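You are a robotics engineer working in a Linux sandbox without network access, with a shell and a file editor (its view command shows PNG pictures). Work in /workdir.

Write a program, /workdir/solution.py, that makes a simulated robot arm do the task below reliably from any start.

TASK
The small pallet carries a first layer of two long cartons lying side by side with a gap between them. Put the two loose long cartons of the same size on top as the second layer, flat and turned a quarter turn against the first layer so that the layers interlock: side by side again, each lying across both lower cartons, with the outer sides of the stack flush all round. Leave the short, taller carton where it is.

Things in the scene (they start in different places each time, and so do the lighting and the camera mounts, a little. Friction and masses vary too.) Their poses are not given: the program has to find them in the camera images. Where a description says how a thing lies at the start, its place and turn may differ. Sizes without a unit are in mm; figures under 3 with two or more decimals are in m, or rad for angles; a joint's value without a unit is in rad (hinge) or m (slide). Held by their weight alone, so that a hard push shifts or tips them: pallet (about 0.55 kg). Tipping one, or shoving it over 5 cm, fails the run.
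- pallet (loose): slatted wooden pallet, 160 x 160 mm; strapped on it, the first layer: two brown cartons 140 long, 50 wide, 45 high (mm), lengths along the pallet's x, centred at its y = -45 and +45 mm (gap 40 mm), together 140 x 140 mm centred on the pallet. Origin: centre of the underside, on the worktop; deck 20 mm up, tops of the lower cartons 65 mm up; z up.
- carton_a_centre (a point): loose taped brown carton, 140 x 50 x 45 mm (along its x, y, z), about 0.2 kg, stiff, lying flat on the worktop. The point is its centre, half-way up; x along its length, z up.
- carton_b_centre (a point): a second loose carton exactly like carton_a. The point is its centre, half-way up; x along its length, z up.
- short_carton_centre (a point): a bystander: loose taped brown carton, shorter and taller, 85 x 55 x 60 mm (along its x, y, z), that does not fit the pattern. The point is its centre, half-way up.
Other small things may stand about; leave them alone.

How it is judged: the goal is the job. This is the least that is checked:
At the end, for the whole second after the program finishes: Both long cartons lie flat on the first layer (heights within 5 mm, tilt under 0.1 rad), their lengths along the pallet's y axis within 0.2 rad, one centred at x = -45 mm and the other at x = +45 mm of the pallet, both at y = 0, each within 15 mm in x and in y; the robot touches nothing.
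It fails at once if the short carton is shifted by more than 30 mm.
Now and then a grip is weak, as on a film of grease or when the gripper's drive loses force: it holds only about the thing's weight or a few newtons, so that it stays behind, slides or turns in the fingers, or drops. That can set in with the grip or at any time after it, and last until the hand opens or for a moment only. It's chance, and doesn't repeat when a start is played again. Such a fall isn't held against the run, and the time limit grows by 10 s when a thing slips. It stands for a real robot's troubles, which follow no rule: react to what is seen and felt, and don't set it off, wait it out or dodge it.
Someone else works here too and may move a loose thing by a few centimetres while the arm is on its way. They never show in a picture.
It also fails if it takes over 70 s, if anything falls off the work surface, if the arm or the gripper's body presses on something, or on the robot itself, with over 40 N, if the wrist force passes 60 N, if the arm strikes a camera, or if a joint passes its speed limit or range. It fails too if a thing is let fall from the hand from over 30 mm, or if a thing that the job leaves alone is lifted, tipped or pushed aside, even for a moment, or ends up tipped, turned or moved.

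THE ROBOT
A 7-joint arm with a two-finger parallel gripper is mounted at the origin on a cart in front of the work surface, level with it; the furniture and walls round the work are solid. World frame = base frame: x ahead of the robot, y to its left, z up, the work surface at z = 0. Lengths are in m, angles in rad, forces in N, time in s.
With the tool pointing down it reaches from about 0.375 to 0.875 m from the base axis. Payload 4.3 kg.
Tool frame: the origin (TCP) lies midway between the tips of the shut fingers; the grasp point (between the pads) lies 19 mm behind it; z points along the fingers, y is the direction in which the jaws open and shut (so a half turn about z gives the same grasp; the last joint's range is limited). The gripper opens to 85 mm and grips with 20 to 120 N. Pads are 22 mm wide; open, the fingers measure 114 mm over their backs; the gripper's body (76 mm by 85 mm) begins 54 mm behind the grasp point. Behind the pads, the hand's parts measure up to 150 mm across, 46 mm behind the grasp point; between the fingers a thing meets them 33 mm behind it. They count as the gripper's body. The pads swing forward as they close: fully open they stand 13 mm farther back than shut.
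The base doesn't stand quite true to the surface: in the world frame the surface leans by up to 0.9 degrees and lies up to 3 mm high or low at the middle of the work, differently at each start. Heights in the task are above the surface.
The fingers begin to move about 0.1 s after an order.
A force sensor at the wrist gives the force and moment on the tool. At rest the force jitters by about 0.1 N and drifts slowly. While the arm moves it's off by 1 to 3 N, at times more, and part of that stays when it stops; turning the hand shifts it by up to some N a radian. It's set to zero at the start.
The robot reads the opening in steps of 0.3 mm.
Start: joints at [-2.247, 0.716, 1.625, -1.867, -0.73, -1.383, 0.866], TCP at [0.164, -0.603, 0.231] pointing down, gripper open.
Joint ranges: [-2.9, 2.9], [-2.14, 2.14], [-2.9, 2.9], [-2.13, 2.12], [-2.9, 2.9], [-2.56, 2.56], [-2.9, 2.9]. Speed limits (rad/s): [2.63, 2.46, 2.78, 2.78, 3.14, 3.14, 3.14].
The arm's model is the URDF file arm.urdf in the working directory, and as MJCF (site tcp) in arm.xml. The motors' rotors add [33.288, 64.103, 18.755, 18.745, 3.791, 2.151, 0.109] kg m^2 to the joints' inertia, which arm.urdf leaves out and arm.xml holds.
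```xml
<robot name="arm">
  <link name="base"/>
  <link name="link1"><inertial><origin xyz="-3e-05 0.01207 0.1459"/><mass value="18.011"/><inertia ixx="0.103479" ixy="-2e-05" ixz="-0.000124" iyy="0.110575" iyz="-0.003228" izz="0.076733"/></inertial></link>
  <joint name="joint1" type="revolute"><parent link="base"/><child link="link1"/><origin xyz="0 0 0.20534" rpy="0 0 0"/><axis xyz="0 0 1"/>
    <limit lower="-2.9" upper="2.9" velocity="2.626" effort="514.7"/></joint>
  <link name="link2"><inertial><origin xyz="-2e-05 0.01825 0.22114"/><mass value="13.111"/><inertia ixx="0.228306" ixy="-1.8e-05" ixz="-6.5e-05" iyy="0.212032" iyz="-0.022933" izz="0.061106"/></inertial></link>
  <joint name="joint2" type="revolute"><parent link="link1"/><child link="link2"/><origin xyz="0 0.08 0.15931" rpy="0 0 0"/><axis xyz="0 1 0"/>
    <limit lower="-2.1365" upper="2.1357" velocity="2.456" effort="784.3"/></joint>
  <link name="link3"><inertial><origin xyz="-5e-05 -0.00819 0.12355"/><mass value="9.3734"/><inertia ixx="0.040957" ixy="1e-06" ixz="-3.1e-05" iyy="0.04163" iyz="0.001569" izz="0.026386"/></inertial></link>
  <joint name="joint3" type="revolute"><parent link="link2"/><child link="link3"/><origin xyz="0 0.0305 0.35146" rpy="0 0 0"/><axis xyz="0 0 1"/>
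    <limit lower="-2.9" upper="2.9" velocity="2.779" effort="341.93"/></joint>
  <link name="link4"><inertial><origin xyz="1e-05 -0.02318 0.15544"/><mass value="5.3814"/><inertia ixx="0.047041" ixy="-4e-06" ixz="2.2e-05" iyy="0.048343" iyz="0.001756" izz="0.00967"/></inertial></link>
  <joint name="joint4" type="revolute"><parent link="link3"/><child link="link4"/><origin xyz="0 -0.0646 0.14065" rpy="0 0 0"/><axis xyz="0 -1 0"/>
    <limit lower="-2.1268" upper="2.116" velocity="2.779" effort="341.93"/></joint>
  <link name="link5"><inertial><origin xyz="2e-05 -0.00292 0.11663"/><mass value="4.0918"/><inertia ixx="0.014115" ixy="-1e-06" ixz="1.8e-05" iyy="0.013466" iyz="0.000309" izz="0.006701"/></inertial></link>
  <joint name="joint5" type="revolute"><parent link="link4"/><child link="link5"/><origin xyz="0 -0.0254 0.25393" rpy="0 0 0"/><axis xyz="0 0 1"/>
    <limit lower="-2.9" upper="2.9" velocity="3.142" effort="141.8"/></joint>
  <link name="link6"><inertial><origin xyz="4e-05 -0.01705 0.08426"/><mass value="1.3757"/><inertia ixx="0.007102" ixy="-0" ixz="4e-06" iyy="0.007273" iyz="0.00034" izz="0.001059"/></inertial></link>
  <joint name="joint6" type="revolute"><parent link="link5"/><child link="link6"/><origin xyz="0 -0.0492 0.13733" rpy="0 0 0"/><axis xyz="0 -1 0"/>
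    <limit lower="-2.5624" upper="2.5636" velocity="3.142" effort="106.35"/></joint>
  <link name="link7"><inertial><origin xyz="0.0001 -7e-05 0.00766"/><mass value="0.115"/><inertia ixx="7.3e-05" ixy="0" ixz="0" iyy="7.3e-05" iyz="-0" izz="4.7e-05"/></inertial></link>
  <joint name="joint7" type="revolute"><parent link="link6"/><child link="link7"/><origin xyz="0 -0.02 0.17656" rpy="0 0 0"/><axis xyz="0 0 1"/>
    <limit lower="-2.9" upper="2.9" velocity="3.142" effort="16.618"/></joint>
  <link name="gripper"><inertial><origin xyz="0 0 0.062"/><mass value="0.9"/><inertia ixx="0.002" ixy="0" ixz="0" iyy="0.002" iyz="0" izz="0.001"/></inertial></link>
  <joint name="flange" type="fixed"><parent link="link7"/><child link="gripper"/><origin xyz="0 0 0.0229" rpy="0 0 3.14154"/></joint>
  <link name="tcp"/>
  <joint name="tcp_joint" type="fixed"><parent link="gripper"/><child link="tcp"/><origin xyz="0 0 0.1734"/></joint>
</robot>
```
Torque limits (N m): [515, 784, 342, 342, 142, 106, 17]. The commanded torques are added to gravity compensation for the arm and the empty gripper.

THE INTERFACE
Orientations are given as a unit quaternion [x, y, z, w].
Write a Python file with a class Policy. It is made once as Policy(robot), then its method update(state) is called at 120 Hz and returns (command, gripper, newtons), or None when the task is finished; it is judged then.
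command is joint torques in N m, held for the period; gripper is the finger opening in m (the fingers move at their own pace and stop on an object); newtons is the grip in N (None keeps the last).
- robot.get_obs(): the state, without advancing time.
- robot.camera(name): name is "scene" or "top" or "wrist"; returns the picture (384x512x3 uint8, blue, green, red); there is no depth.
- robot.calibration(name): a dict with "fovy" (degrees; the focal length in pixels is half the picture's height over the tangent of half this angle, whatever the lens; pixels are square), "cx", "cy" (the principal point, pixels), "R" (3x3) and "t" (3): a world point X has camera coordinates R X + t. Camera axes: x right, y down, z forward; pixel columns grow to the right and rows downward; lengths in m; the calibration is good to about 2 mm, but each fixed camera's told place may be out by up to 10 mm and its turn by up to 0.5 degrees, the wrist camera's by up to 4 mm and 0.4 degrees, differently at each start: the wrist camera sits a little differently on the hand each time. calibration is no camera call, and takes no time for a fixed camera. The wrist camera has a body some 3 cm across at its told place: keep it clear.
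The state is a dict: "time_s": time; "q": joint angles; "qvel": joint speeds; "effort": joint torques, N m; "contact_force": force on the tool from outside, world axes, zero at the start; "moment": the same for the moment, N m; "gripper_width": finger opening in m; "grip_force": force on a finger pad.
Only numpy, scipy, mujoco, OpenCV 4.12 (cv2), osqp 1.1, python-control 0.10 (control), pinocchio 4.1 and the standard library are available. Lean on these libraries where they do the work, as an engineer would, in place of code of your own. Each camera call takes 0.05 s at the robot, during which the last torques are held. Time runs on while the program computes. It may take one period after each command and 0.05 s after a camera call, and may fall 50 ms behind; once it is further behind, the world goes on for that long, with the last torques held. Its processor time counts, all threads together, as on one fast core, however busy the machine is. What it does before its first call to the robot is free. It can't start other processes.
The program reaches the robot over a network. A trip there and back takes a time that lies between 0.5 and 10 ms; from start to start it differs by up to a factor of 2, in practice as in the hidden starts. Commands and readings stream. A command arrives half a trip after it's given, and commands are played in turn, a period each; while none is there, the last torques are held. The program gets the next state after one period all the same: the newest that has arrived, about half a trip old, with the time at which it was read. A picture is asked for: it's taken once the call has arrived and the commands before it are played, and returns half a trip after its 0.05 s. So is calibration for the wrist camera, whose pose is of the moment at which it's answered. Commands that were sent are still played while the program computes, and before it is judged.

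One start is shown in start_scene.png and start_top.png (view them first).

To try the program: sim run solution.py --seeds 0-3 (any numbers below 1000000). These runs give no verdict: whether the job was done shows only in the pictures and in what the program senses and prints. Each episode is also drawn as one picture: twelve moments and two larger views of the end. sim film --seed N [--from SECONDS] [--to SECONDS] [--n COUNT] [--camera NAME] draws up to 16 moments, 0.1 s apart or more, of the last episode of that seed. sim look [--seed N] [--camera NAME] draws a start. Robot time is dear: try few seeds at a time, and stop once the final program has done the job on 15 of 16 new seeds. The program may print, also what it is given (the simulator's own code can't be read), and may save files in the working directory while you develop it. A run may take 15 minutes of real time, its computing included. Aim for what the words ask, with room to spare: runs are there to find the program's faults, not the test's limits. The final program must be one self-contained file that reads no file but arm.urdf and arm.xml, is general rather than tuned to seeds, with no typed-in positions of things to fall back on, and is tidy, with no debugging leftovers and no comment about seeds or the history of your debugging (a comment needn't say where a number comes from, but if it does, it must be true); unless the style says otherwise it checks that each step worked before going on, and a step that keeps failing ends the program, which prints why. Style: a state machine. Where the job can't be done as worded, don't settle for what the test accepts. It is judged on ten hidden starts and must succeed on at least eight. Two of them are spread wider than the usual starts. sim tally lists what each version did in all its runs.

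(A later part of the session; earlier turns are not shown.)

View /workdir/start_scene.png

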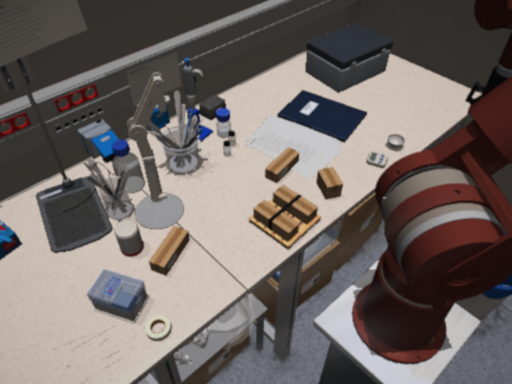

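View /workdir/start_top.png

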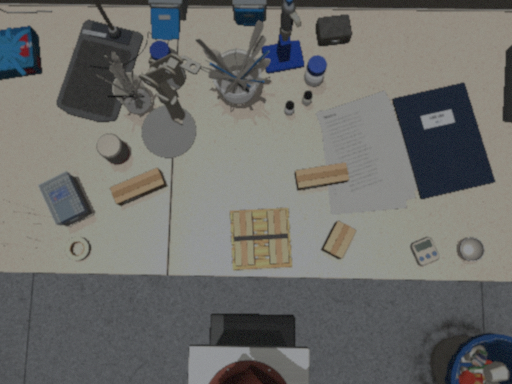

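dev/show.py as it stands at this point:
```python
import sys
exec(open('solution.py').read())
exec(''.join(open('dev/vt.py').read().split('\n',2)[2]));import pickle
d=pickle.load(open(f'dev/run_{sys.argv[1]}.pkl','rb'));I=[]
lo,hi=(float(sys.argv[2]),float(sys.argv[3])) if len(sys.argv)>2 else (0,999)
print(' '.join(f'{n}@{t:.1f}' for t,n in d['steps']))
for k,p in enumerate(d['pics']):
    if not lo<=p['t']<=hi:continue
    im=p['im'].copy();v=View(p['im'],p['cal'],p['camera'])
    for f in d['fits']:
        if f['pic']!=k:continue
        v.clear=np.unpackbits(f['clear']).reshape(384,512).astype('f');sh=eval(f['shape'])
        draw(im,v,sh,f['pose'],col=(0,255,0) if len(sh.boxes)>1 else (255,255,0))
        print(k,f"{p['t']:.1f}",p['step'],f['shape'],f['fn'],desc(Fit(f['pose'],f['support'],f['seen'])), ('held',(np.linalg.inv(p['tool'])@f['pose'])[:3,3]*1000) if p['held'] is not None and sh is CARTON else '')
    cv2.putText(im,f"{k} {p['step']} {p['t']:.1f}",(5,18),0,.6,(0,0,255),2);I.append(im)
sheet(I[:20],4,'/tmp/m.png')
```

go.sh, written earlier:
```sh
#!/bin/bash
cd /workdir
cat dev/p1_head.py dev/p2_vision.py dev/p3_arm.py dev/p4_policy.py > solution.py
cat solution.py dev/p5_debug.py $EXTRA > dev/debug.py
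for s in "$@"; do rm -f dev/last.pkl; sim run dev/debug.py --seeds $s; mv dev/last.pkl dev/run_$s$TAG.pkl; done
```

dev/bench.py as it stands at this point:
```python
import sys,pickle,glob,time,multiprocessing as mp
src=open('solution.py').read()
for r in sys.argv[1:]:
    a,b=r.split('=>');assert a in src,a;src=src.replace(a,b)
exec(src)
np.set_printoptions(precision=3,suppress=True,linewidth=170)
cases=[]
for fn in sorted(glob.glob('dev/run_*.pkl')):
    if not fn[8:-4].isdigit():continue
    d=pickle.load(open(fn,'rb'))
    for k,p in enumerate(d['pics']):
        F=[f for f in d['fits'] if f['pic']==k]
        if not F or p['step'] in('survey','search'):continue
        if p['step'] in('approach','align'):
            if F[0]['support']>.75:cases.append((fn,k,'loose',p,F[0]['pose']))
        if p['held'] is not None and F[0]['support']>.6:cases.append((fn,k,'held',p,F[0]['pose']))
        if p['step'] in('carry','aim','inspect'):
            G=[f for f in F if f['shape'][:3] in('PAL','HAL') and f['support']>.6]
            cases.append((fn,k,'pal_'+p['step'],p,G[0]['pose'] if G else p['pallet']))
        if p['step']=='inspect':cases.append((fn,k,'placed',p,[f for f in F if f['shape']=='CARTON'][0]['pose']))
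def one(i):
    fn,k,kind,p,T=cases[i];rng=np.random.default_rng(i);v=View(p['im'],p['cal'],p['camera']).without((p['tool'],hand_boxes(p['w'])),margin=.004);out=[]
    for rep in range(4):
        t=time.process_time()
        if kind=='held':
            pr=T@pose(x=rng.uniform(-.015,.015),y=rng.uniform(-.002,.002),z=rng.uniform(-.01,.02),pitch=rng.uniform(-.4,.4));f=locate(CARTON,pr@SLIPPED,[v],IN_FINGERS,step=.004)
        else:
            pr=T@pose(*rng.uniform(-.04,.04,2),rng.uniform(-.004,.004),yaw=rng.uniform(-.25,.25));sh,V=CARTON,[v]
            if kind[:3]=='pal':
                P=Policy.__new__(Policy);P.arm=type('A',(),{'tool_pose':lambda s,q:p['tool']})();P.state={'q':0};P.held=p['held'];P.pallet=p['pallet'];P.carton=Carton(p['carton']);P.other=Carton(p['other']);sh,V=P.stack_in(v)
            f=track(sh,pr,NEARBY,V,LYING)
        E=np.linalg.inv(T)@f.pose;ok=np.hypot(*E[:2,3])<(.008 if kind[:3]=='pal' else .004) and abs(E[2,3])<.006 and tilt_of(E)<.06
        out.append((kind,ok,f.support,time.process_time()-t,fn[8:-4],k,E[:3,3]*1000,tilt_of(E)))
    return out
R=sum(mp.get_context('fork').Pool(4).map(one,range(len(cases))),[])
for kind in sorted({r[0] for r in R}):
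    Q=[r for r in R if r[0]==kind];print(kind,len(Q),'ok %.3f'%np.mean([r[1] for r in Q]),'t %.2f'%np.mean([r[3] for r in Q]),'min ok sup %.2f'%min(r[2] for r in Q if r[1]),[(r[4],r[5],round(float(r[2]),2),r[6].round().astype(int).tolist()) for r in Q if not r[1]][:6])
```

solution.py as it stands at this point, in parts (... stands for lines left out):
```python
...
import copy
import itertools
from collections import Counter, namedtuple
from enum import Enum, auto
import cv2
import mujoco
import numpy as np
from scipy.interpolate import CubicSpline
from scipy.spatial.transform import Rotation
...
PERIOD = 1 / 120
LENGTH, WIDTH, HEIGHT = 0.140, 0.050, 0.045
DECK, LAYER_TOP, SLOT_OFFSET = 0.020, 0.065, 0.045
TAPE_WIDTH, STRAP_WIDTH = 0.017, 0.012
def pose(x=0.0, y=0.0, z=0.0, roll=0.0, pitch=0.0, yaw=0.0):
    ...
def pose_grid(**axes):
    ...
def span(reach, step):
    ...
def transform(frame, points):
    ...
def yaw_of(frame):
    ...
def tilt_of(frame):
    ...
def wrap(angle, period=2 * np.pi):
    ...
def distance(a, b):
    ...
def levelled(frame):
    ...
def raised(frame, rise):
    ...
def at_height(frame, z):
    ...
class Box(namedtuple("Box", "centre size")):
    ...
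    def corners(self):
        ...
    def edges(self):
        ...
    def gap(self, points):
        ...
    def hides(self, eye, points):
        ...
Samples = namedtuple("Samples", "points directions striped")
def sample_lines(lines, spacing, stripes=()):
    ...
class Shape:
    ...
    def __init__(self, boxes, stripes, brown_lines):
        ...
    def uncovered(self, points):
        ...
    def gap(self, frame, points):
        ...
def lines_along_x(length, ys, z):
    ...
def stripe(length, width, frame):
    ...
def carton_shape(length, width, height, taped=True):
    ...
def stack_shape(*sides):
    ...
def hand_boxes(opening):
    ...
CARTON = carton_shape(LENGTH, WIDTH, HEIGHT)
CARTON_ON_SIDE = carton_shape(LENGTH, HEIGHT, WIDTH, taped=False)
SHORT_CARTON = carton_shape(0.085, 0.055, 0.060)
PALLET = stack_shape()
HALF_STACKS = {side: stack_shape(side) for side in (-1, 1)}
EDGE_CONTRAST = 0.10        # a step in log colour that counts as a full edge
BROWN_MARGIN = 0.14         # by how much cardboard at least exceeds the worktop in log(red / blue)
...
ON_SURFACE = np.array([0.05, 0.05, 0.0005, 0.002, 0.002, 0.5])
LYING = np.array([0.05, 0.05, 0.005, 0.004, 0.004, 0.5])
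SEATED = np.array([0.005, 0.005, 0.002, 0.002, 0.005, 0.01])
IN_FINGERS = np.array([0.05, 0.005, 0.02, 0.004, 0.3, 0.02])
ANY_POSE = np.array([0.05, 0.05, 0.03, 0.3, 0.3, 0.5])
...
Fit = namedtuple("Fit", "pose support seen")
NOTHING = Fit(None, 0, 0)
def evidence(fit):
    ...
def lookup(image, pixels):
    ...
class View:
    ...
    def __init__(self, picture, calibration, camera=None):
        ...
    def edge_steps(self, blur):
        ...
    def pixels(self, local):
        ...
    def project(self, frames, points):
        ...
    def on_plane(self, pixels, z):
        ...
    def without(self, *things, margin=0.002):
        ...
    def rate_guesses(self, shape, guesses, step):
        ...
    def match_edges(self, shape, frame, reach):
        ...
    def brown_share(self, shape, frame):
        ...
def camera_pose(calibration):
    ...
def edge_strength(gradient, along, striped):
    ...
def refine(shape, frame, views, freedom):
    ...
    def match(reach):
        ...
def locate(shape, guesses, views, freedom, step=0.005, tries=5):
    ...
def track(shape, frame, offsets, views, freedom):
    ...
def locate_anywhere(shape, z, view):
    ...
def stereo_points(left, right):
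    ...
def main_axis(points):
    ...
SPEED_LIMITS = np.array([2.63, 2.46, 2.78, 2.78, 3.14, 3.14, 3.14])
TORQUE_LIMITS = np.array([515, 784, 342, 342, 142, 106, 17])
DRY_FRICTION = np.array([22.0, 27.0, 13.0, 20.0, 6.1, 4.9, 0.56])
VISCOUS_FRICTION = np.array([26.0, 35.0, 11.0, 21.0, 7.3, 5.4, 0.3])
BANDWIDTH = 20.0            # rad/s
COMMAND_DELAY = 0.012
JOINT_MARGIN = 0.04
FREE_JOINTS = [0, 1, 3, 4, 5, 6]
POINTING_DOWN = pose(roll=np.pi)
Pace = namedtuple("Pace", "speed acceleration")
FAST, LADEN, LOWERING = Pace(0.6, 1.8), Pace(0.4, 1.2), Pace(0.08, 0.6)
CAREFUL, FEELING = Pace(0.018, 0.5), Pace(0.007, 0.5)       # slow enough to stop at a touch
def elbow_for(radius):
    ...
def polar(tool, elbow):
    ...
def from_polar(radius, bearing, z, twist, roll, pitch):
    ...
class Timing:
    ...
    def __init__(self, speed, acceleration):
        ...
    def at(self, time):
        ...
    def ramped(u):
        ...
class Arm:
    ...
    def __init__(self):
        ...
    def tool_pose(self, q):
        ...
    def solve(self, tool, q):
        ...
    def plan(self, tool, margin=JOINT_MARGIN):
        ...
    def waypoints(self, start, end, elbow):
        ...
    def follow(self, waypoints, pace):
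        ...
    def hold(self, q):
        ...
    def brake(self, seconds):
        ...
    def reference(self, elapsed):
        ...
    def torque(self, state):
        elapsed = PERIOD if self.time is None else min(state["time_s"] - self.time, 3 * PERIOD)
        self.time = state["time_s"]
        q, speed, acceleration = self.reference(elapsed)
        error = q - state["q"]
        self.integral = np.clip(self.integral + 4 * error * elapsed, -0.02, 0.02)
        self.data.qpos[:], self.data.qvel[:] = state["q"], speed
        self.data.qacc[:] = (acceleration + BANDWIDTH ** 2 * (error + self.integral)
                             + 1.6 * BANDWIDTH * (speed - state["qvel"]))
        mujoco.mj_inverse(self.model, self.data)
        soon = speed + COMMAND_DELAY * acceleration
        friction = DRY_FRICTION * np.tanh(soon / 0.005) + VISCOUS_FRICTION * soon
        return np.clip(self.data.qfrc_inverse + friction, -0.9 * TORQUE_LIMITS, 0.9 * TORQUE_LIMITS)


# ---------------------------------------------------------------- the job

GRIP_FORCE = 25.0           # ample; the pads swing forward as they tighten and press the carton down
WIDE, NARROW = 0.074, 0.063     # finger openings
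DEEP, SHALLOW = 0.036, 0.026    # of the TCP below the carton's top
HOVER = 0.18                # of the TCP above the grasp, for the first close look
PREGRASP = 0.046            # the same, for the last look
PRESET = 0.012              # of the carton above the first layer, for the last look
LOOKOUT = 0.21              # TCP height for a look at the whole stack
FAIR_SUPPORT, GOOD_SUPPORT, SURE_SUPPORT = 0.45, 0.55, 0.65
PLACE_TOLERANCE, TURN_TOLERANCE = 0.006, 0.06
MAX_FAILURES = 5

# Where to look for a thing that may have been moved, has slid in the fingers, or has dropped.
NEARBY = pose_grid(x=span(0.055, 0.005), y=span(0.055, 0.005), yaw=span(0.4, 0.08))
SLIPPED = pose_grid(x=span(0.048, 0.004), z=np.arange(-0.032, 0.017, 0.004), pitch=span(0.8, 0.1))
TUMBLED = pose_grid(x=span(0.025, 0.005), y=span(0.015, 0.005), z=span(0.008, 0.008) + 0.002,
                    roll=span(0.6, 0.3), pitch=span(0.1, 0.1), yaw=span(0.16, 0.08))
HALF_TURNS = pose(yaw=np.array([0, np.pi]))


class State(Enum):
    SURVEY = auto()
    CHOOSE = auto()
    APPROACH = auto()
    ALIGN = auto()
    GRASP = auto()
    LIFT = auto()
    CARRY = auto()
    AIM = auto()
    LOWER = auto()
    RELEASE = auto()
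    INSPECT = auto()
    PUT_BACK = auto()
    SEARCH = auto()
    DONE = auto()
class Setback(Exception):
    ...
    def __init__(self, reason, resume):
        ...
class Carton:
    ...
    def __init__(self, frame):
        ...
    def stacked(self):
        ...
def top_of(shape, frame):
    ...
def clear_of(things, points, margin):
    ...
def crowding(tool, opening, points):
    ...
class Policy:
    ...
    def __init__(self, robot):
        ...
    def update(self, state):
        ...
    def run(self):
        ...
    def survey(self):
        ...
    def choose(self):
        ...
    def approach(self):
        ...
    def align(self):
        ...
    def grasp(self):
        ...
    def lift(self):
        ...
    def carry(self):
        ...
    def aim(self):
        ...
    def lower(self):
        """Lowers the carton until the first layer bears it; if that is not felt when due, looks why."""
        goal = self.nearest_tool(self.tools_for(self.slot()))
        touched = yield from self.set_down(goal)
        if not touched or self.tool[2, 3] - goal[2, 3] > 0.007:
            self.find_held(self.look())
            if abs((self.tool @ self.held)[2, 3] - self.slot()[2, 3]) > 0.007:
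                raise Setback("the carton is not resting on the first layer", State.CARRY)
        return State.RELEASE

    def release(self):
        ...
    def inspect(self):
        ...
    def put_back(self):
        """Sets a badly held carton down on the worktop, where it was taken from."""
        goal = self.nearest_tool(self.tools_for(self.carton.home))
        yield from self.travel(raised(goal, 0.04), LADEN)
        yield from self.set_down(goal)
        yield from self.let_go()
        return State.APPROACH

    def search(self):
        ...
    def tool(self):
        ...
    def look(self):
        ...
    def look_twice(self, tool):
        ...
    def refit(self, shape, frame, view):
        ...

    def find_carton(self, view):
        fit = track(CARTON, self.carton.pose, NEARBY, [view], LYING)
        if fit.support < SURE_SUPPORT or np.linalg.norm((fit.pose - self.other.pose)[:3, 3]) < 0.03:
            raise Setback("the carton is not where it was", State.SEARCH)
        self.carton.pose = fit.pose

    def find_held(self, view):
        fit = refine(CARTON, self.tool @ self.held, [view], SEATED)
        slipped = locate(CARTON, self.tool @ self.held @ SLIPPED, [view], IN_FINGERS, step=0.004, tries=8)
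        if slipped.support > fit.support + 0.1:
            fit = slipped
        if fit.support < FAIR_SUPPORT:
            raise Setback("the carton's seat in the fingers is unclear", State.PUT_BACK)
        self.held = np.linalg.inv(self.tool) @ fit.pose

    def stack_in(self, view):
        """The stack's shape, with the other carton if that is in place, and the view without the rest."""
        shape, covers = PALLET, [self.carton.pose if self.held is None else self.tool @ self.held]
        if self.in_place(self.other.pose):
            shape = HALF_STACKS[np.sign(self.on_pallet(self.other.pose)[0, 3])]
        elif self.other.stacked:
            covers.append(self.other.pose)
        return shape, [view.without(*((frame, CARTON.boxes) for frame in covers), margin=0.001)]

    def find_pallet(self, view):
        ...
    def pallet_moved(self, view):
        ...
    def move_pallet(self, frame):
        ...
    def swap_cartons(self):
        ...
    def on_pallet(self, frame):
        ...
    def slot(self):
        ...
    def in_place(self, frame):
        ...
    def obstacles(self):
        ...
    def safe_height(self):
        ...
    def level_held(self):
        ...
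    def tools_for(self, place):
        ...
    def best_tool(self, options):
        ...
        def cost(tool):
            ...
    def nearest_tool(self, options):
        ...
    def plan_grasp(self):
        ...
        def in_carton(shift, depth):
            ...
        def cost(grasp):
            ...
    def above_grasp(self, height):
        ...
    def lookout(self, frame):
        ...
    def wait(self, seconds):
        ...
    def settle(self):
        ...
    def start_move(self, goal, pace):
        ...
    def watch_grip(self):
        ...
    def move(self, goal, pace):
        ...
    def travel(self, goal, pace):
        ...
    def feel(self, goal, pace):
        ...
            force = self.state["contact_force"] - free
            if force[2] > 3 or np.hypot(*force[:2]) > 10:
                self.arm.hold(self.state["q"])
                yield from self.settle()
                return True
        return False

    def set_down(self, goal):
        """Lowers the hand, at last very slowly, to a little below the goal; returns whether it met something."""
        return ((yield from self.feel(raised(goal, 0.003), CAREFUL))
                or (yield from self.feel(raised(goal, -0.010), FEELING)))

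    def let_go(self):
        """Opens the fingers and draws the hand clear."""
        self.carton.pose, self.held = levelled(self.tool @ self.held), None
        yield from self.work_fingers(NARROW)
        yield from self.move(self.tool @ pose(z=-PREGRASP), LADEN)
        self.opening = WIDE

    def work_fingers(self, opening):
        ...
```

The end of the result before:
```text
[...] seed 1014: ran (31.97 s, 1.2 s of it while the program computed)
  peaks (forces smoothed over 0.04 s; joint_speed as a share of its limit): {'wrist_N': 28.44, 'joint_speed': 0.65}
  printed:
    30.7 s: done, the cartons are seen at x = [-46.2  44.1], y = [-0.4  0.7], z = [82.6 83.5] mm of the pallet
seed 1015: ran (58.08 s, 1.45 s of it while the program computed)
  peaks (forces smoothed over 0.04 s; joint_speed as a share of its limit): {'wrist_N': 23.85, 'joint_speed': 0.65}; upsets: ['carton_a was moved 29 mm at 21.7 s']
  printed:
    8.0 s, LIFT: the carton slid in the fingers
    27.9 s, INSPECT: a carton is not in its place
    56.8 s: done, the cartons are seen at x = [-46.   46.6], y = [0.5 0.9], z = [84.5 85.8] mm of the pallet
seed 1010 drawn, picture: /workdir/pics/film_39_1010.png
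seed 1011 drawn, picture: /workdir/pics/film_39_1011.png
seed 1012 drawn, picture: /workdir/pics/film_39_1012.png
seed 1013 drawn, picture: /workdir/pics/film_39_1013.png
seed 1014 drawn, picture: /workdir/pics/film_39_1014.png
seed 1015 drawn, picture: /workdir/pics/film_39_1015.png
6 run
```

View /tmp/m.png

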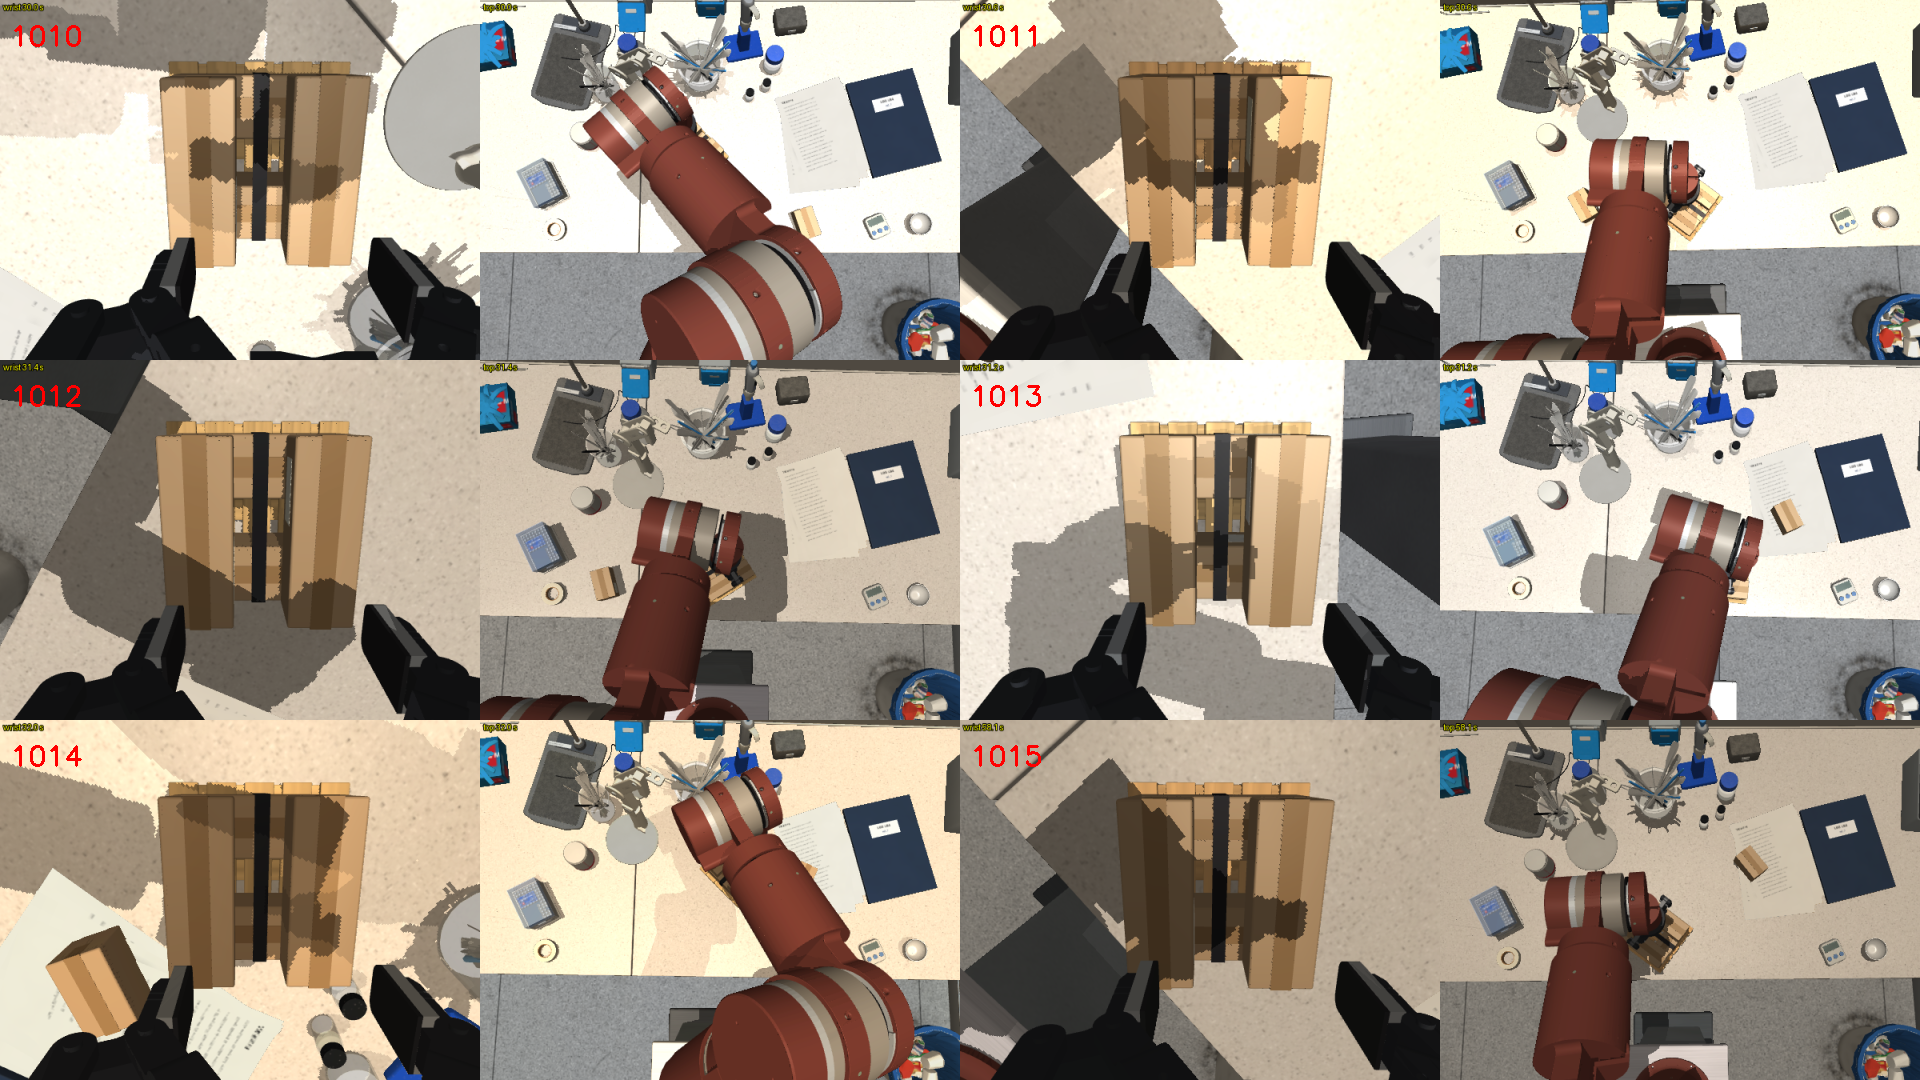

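```bash
cd /workdir; f=$(sim film --seed 1015 --from 7 --to 28 --n 16 --camera wrist | cut -d' ' -f2); cp $f /tmp/m.png; f=$(sim film --seed 1015 --from 22 --to 27.9 --n 12 --camera wrist | cut -d' ' -f2); cp $f /tmp/m2.png; sim tally; grep -n -i -E "seed|debug|pickle|open\(" solution.py; wc -l solution.py; awk 'length>120' solution.py
```

View /tmp/m.png

View /tmp/m2.png

```text
version 1, dev/probe.py: 1 runs, on seeds 0; peak wrist force 0 N, highest fall 0 mm, largest shift of a thing to be left alone 0 mm
version 2, dev/collect.py: 3 runs, on seeds 0,4,23; peak wrist force 1 N, highest fall 0 mm, largest shift of a thing to be left alone 0 mm
version 3, dev/debug.py: 1 runs, on seeds 0; peak wrist force 44 N, highest fall 0 mm, largest shift of a thing to be left alone 0 mm
version 4, dev/debug.py: 4 runs, on seeds 4-5,23,26; peak wrist force 32 N, highest fall 0 mm, largest shift of a thing to be left alone 0 mm
version 5, dev/debug.py: 3 runs, on seeds 22-23,45; peak wrist force 2 N, highest fall 0 mm, largest shift of a thing to be left alone 0 mm
version 6, dev/debug.py: 2 runs, on seeds 1,23; peak wrist force 25 N, highest fall 0 mm, largest shift of a thing to be left alone 0 mm
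version 7, dev/debug.py: 4 runs, on seeds 1,95,111,199; peak wrist force 26 N, highest fall 70 mm, largest shift of a thing to be left alone 0 mm
version 8, dev/debug.py: 1 runs, on seeds 2; peak wrist force 19 N, highest fall 3 mm, largest shift of a thing to be left alone 0 mm
version 9, dev/debug.py: 2 runs, on seeds 2-3; peak wrist force 29 N, highest fall 734 mm, largest shift of a thing to be left alone 0 mm
version 10, solution.py as it stands: 17 runs, on seeds 1,1000-1015; peak wrist force 32 N, highest fall 26 mm, largest shift of a thing to be left alone 0 mm
version 11, dev/debug.py: 1 runs, on seeds 7; peak wrist force 23 N, highest fall 4 mm, largest shift of a thing to be left alone 0 mm
1111 solution.py
```

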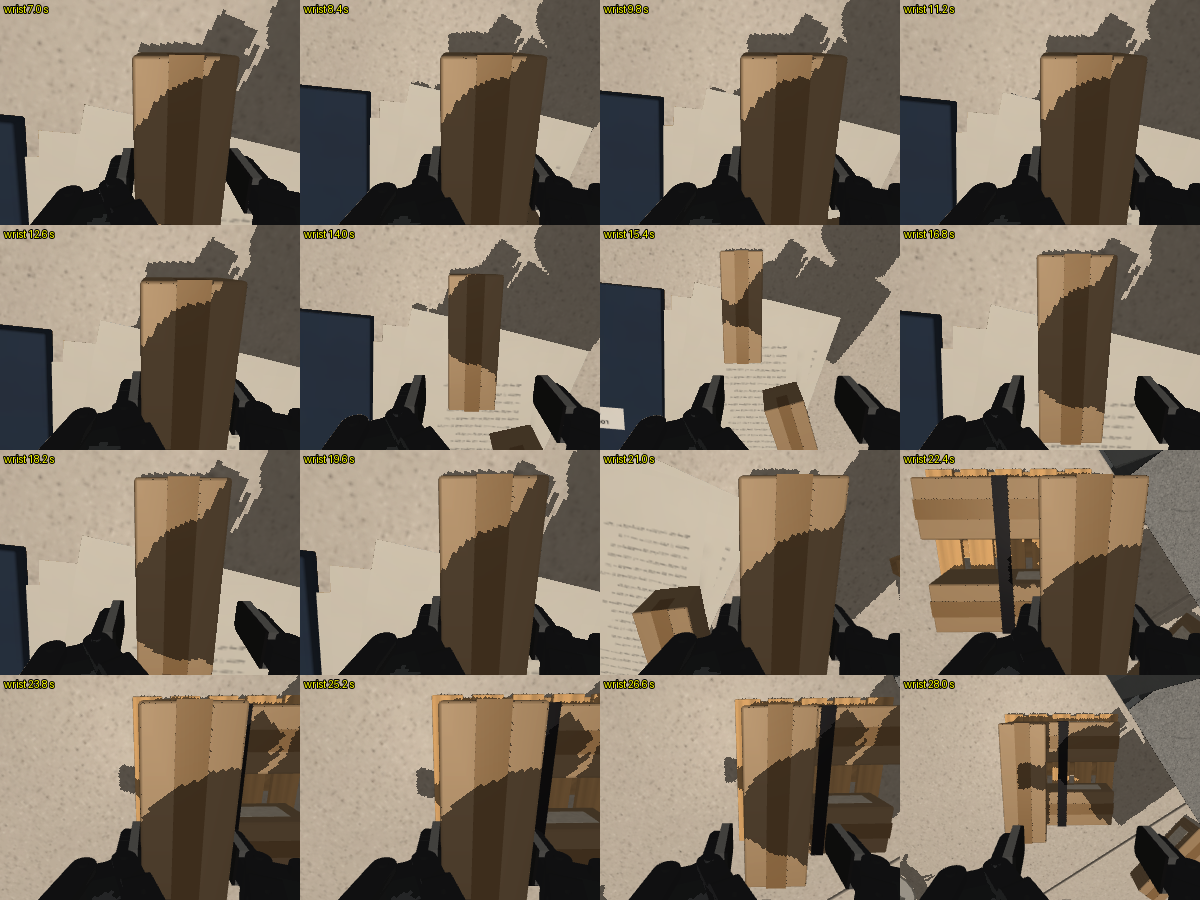

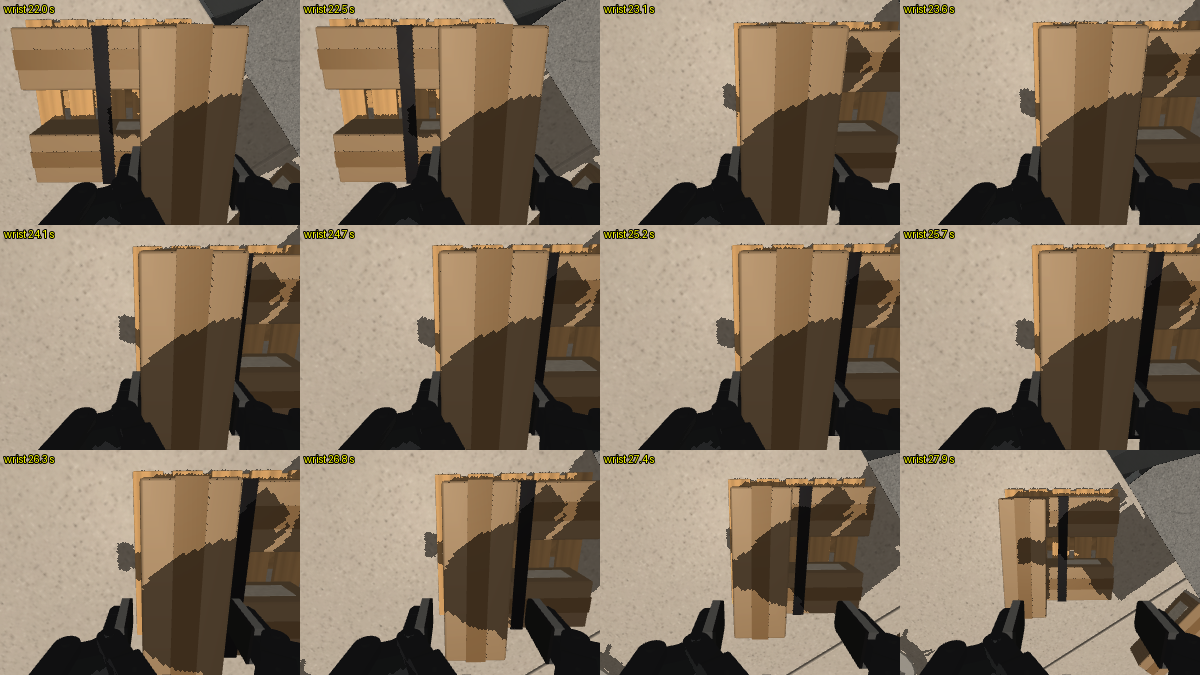

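```bash
cd /workdir; dev/go.sh 1015; python dev/show.py 1015 3 30
```

View /tmp/m.png

```text
seed 1015: ran (77.43 s, 1.49 s of it while the program computed)
  peaks (forces smoothed over 0.04 s; joint_speed as a share of its limit): {'wrist_N': 23.85, 'joint_speed': 0.65}; upsets: ['carton_a was moved 29 mm at 54.3 s']
  printed:
    8.0 s, LIFT: the carton slid in the fingers
    8.4 s, PUT_BACK: the carton slipped out of the fingers
    16.7 s, LIFT: the carton's seat in the fingers is unclear
    28.7 s, LIFT: the carton slid in the fingers
    41.0 s, LIFT: the carton's seat in the fingers is unclear
    76.1 s: done, the cartons are seen at x = [-46.1  46.4], y = [1.3 0.4], z = [84.  85.6] mm of the pallet
    final [-46.123   1.304  84.009] -0.001
    final [46.4    0.444 85.614] 0.001
seed 1015 drawn, picture: /workdir/pics/film_40_1015.png
1 run
survey@0.0 choose@0.0 approach@0.5 align@2.6 grasp@3.8 lift@7.2 put_back@8.1 search@8.5 choose@10.1 approach@10.5 align@11.4 grasp@12.7 lift@15.9 put_back@16.9 approach@21.7 align@23.4 grasp@24.6 lift@27.8 put_back@28.8 approach@34.5 align@35.9 grasp@37.1 lift@40.2 put_back@41.1 approach@46.0 align@47.6 grasp@48.9 lift@52.2 carry@53.0 aim@54.8 lower@56.5 release@58.4 inspect@59.3 choose@60.5 approach@60.6 align@62.8 grasp@64.0 lift@67.3 carry@68.2 aim@69.6 lower@71.7 release@73.7 inspect@74.6 choose@75.9
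3 3.8 align CARTON track [ 541.4142 -354.3817   19.1022] [ 0.     -0.0003  0.3396] sup 0.78 n 160 
4 8.0 lift CARTON refine [ 540.7199 -353.729   122.6205] [-0.0002 -0.0014  0.3393] sup 0.25 n 97 ('held', array([  0.2686,   1.0358, -13.5513]))
4 8.0 lift CARTON locate [ 544.7871 -352.1974   71.7501] [ 0.0036 -0.0398  0.3309] sup 0.48 n 122 ('held', array([-4.0545,  1.1357, 37.321 ]))
6 10.1 search SHORT_CARTON track [ 668.9892 -231.5317   29.7714] [-0.     -0.0003  0.6509] sup 0.84 n 137 
6 10.1 search CARTON locate [ 543.5988 -351.4149   20.4599] [-0.0292 -0.0216  0.3311] sup 0.87 n 324 
6 10.1 search CARTON_ON_SIDE locate [ 540.9244 -353.7684   33.1329] [-0.0654  0.0542  0.3246] sup 0.63 n 247 
6 10.1 search CARTON refine [ 543.1534 -350.9306   20.8342] [-0.0001 -0.0002  0.3313] sup 0.84 n 292 
8 11.4 approach CARTON track [ 543.4915 -350.7195   20.4381] [-0.0001 -0.0002  0.3324] sup 0.83 n 139 
9 12.7 align CARTON track [ 543.4361 -350.692    19.2815] [ 0.     -0.0007  0.3346] sup 0.81 n 160 
10 16.7 lift CARTON refine [ 543.1163 -351.894   122.6126] [-0.0002 -0.0019  0.3352] sup 0.24 n 94 ('held', array([  0.565 ,  -0.6819, -13.5634]))
10 16.7 lift CARTON locate [ 545.3638 -348.8615   70.0476] [ 0.0022 -0.0012  0.3333] sup 0.45 n 129 ('held', array([-2.4982,  1.4595, 39.0042]))
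12 23.4 approach CARTON track [ 541.9515 -347.6493   20.7781] [ 0.     -0.0001  0.3313] sup 0.86 n 140 
13 24.6 align CARTON track [ 542.4847 -347.365    19.2739] [ 0.0001 -0.0007  0.3335] sup 0.81 n 155 
14 28.7 lift CARTON refine [ 541.9614 -347.9763  122.6008] [-0.0001 -0.0019  0.3336] sup 0.24 n 95 ('held', array([  0.5497,  -0.0551, -13.545 ]))
14 28.7 lift CARTON locate [ 545.505  -345.4262   71.3651] [ 0.0039 -0.0368  0.3268] sup 0.49 n 122 ('held', array([-3.5795,  1.2028, 37.6948]))
```

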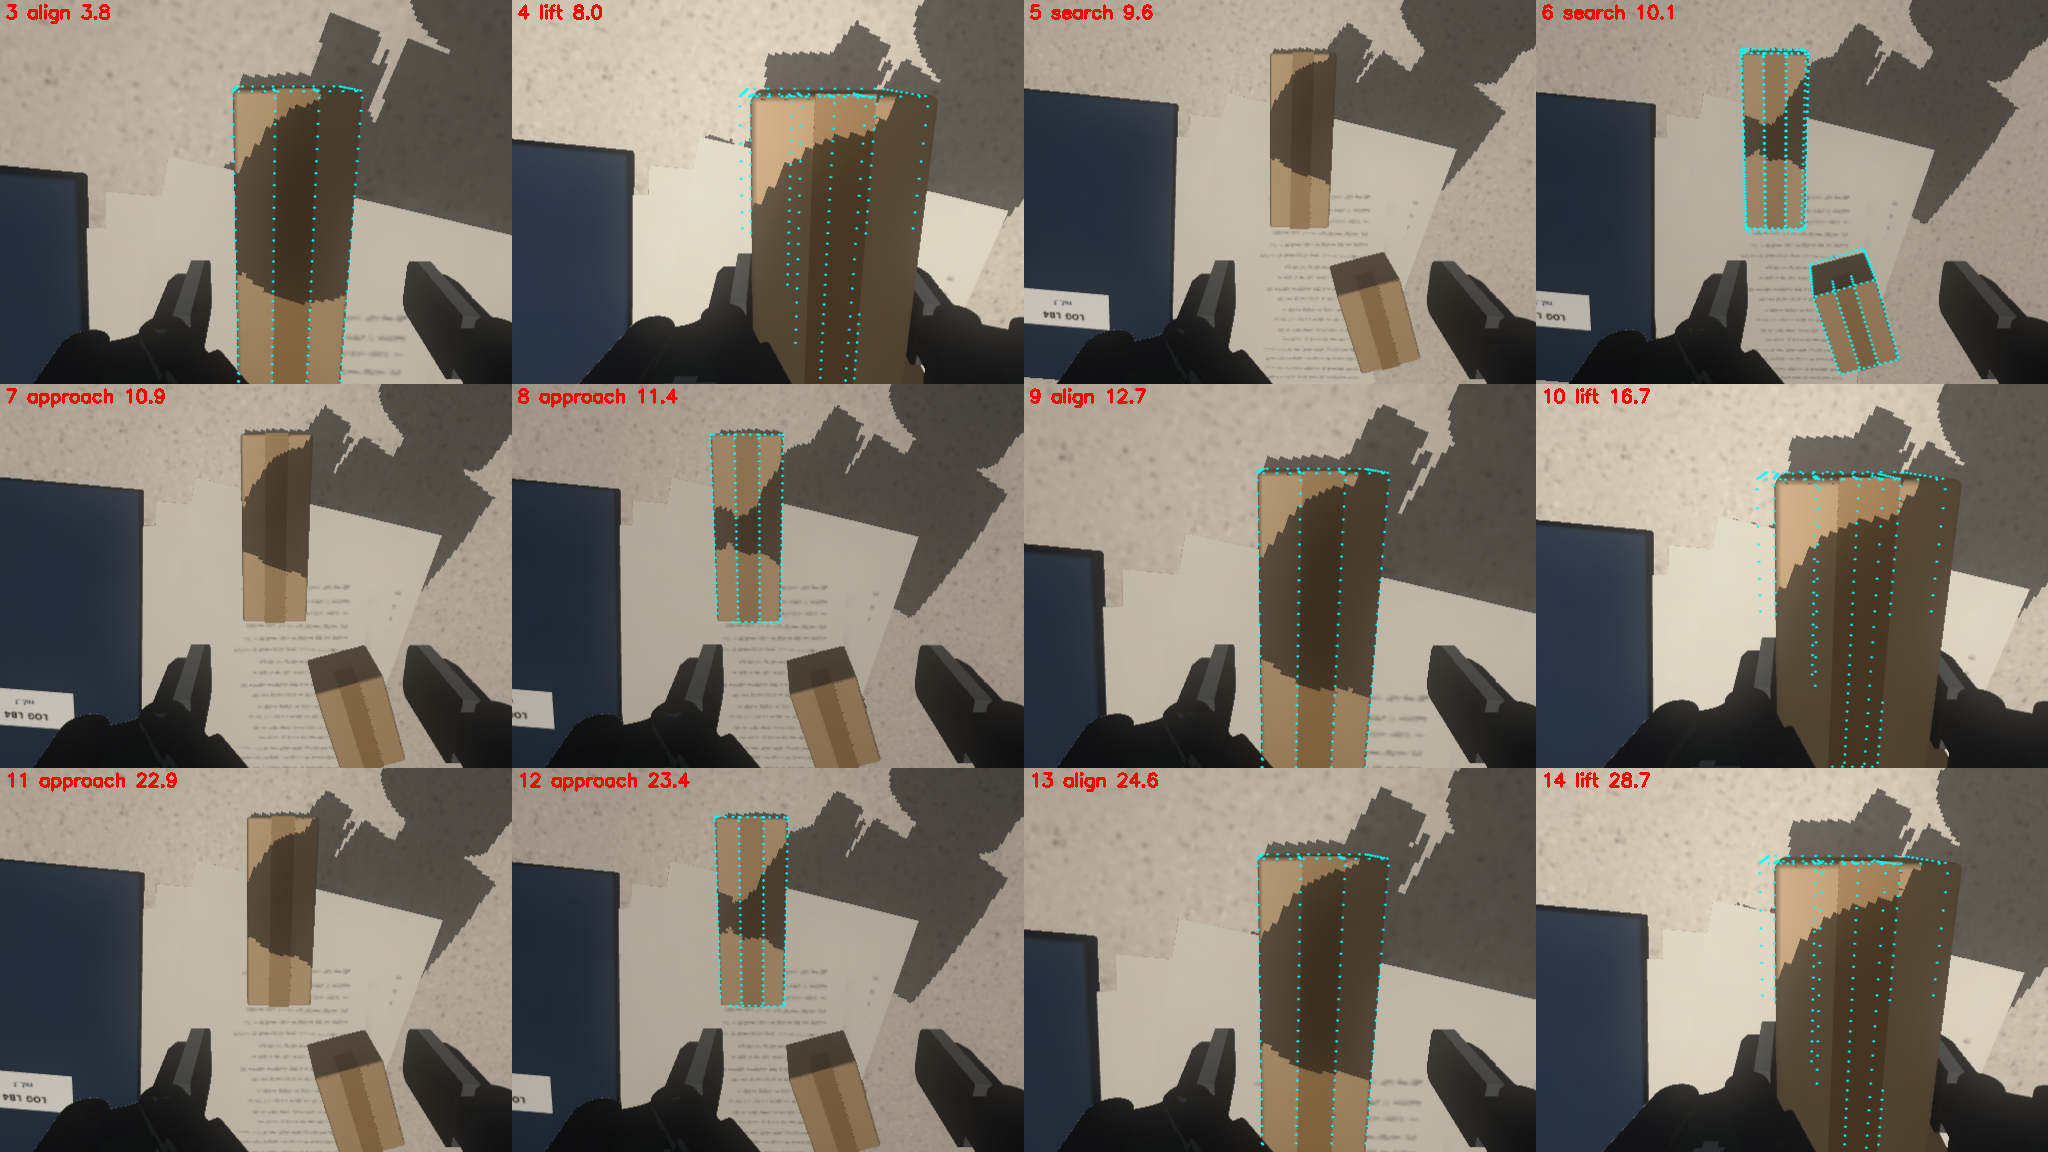

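```bash
cd /workdir; python - <<'E'
s=open('dev/p4_policy.py').read()
a=s.index("    def find_held");b=s.index("    def stack_in")
s=s[:a]+'''    def find_held(self, view):
        """Finds the carton in the fingers; it counts as slipped only if that fits clearly better."""
        before = self.tool @ self.held
        fit = track(CARTON, before, SIDEWAYS, [view], SEATED)
        slipped = locate(CARTON, before @ SLIPPED, [view], IN_FINGERS, step=0.004, tries=8)
        pinched = CARTON.gap(slipped.pose, self.tool[:3, 3]) < 0.002
        if pinched and slipped.support > max(fit.support + 0.1, GOOD_SUPPORT):
            fit = slipped
        if fit.support < FAIR_SUPPORT:
            raise Setback("the carton's seat in the fingers is unclear", State.PUT_BACK)
        self.held = np.linalg.inv(self.tool) @ fit.pose

'''+s[b:]
s=s.replace('''SLIPPED = pose_grid(x=span(0.048, 0.004), z=np.arange(-0.032, 0.017, 0.004), pitch=span(0.8, 0.1))
''','''SLIPPED = pose_grid(x=span(0.04, 0.004), y=span(0.004, 0.004), z=np.arange(-0.032, 0.017, 0.004), pitch=span(0.8, 0.1))
''').replace('''HALF_TURNS = ''','''SIDEWAYS = pose_grid(y=span(0.0075, 0.0025))    # the camera's mount is off, so a held carton seems off centre
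HALF_TURNS = ''',1)
a=s.index("    def set_down");b=s.index("    def let_go")
s=s[:a]+'''    def set_down(self, place):
        """Lowers the carton to a place, at last very slowly, until it meets something or else the
        fingertips all but reach the surface. Returns whether it was felt at the expected height."""
        goal = self.nearest_tool(self.tools_for(place))
        lowest = min(goal[2, 3] - 0.010, place[2, 3] - HEIGHT / 2 + 0.002)
        touched = ((yield from self.feel(raised(goal, 0.003), CAREFUL))
                   or (yield from self.feel(at_height(goal, lowest), FEELING)))
        return touched and abs(self.tool[2, 3] - goal[2, 3]) < 0.007

'''+s[b:]
s=s.replace('''        goal = self.nearest_tool(self.tools_for(self.slot()))
        touched = yield from self.set_down(goal)
        if not touched or self.tool[2, 3] - goal[2, 3] > 0.007:
''','''        if not (yield from self.set_down(self.slot())):
''').replace("        yield from self.set_down(goal)\n","        yield from self.set_down(self.carton.home)\n")
open('dev/p4_policy.py','w').write(s)
E
dev/go.sh; cat > dev/bench2.py <<'E'
# find_held on every logged in-hand picture, with the camera's sideways error varied and with pretended slips
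import pickle,glob,time,multiprocessing as mp
exec(open('solution.py').read());np.set_printoptions(precision=1,suppress=True,linewidth=170)
cases=[]
for fn in sorted(glob.glob('dev/run_*.pkl')):
    d=pickle.load(open(fn,'rb'))
    for k,p in enumerate(d['pics']):
        if p['held'] is not None and p['w']>.048 and (fn[8:-4],k) not in(('199',11),):cases.append((fn[8:-4],k,p))
def one(i):
    fn,k,p=cases[i];rng=np.random.default_rng(i);v=View(p['im'],p['cal'],p['camera']).without((p['tool'],hand_boxes(p['w'])),margin=.004);out=[]
    P=Policy.__new__(Policy);P.arm=type('A',(),{'tool_pose':lambda s,q:p['tool']})();P.state={'q':0}
    def run(h):
        P.held=h
        try:P.find_held(v);return P.held
        except Setback:return None
    t=time.process_time();T=run(p['held']);t=time.process_time()-t
    if T is None:return [('base',0,fn,k,None,t)]
    E=np.linalg.inv(p['held'])@T;out.append(('base',abs(E[0,3])<.003 and abs(E[2,3])<.004 and tilt_of(E)<.04,fn,k,E[:3,3]*1000,t))
    for kind in('mount','mount','slip','slip'):
        D=pose(rng.uniform(-.0015,.0015),rng.choice([-1,1])*rng.uniform(.003,.006),rng.uniform(-.003,.003)) if kind=='mount' else pose(x=rng.uniform(-.015,.015),y=rng.uniform(-.004,.004),z=rng.uniform(-.01,.02),pitch=rng.uniform(-.4,.4))
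        H=run(T@D);E=None if H is None else np.linalg.inv(T)@H
        out.append((kind,E is not None and np.hypot(*E[:2,3])<.004 and abs(E[2,3])<.006 and tilt_of(E)<.06,fn,k,None if E is None else np.r_[E[:3,3]*1000,tilt_of(E)*100],t))
    return out
R=sum(mp.get_context('fork').Pool(4).map(one,range(len(cases))),[])
for kind in('base','mount','slip'):
    Q=[r for r in R if r[0]==kind];print(kind,len(Q),np.mean([r[1] for r in Q]),np.mean([r[5] for r in Q]))
    for r in Q:
        if not r[1]:print('   ',*r[2:5])
print([r[2:5] for r in R if r[2]=='1015' and r[0]=='base'])
E
OMP_NUM_THREADS=1 OPENBLAS_NUM_THREADS=1 python dev/bench2.py
```

```text
base 85 0.9764705882352941 0.27253188654117644
    2a 18 [ -0.3  -1.7 -10.8]
    4 3 [ -0.4   1.3 -12.8]
mount 170 1.0 0.27253188654117644
slip 170 0.8411764705882353 0.27253188654117644
    0 11 [ 1.  -0.4 -2.9  7.8]
    0 11 [ 1.  -0.4 -3.   8. ]
    1 15 [-1.9  0.3 -1.9  6.6]
    1015 24 [-8.4  0.1 -0.9  2.2]
    1015 31 [ 7.8 -0.1 -0.5  0.3]
    1015 31 [ 7.8 -0.1 -0.5  0.2]
    111 13 [-9.6  0.1 -0.8  1.8]
    199 6 [ 9.4 -0.1 -0.7  1.9]
    199 6 [ 9.4 -0.1 -0.6  1.9]
    199 19 [-9.4 -0.3  0.5  1.6]
    23 4 [ 1.4 -0.4  3.5  6.3]
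    23 16 [-7.6  0.3 12.4 28.4]
    23 16 [-6.9  0.4 10.1 28.2]
    23 18 [-22.8   0.7  -2.4  15.9]
    23 18 [-22.7   0.9  -3.1  16.1]
    2a 12 [ 1.3 -0.1  3.1  6. ]
    2a 13 [ 2.7 -0.7 12.3 16.7]
    4 8 [-9.6  0.  -0.2  1.5]
    5 5 [-8.6  0.  -0.3  0.9]
    5 5 [-8.6  0.  -0.2  0.8]
    5 10 [ 1.3 -0.2  3.   6.4]
    95 4 [ 7.9 -0.3 -1.6  3.4]
    95 4 [10.1 -0.  -0.4  1. ]
    95 5 [ 7.9 -0.  -0.5  0.8]
    95 5 [10.  -0.1 -0.6  0.9]
    95 6 [ 4.7 -0.  -0.1  0.8]
    95 6 [ 5.6 -0.   0.2  0. ]
[('1015', 4, array([ 0. ,  4.4, -1.7])), ('1015', 10, array([-0. ,  4.4, -2. ])), ('1015', 14, array([-0.1,  4.4, -2. ])), ('1015', 18, array([-0.1,  4.4, -1.7])), ('1015', 22, array([-0. ,  4.4, -1.9])), ('1015', 23, array([ 0. , -0. ,  0.3])), ('1015', 24, array([0.1, 0. , 0.1])), ('1015', 29, array([ 0.4, -4.3, -0.5])), ('1015', 30, array([-0. , -0. , -0.3])), ('1015', 31, array([ 0.7, -0.2, -0.7]))]
```

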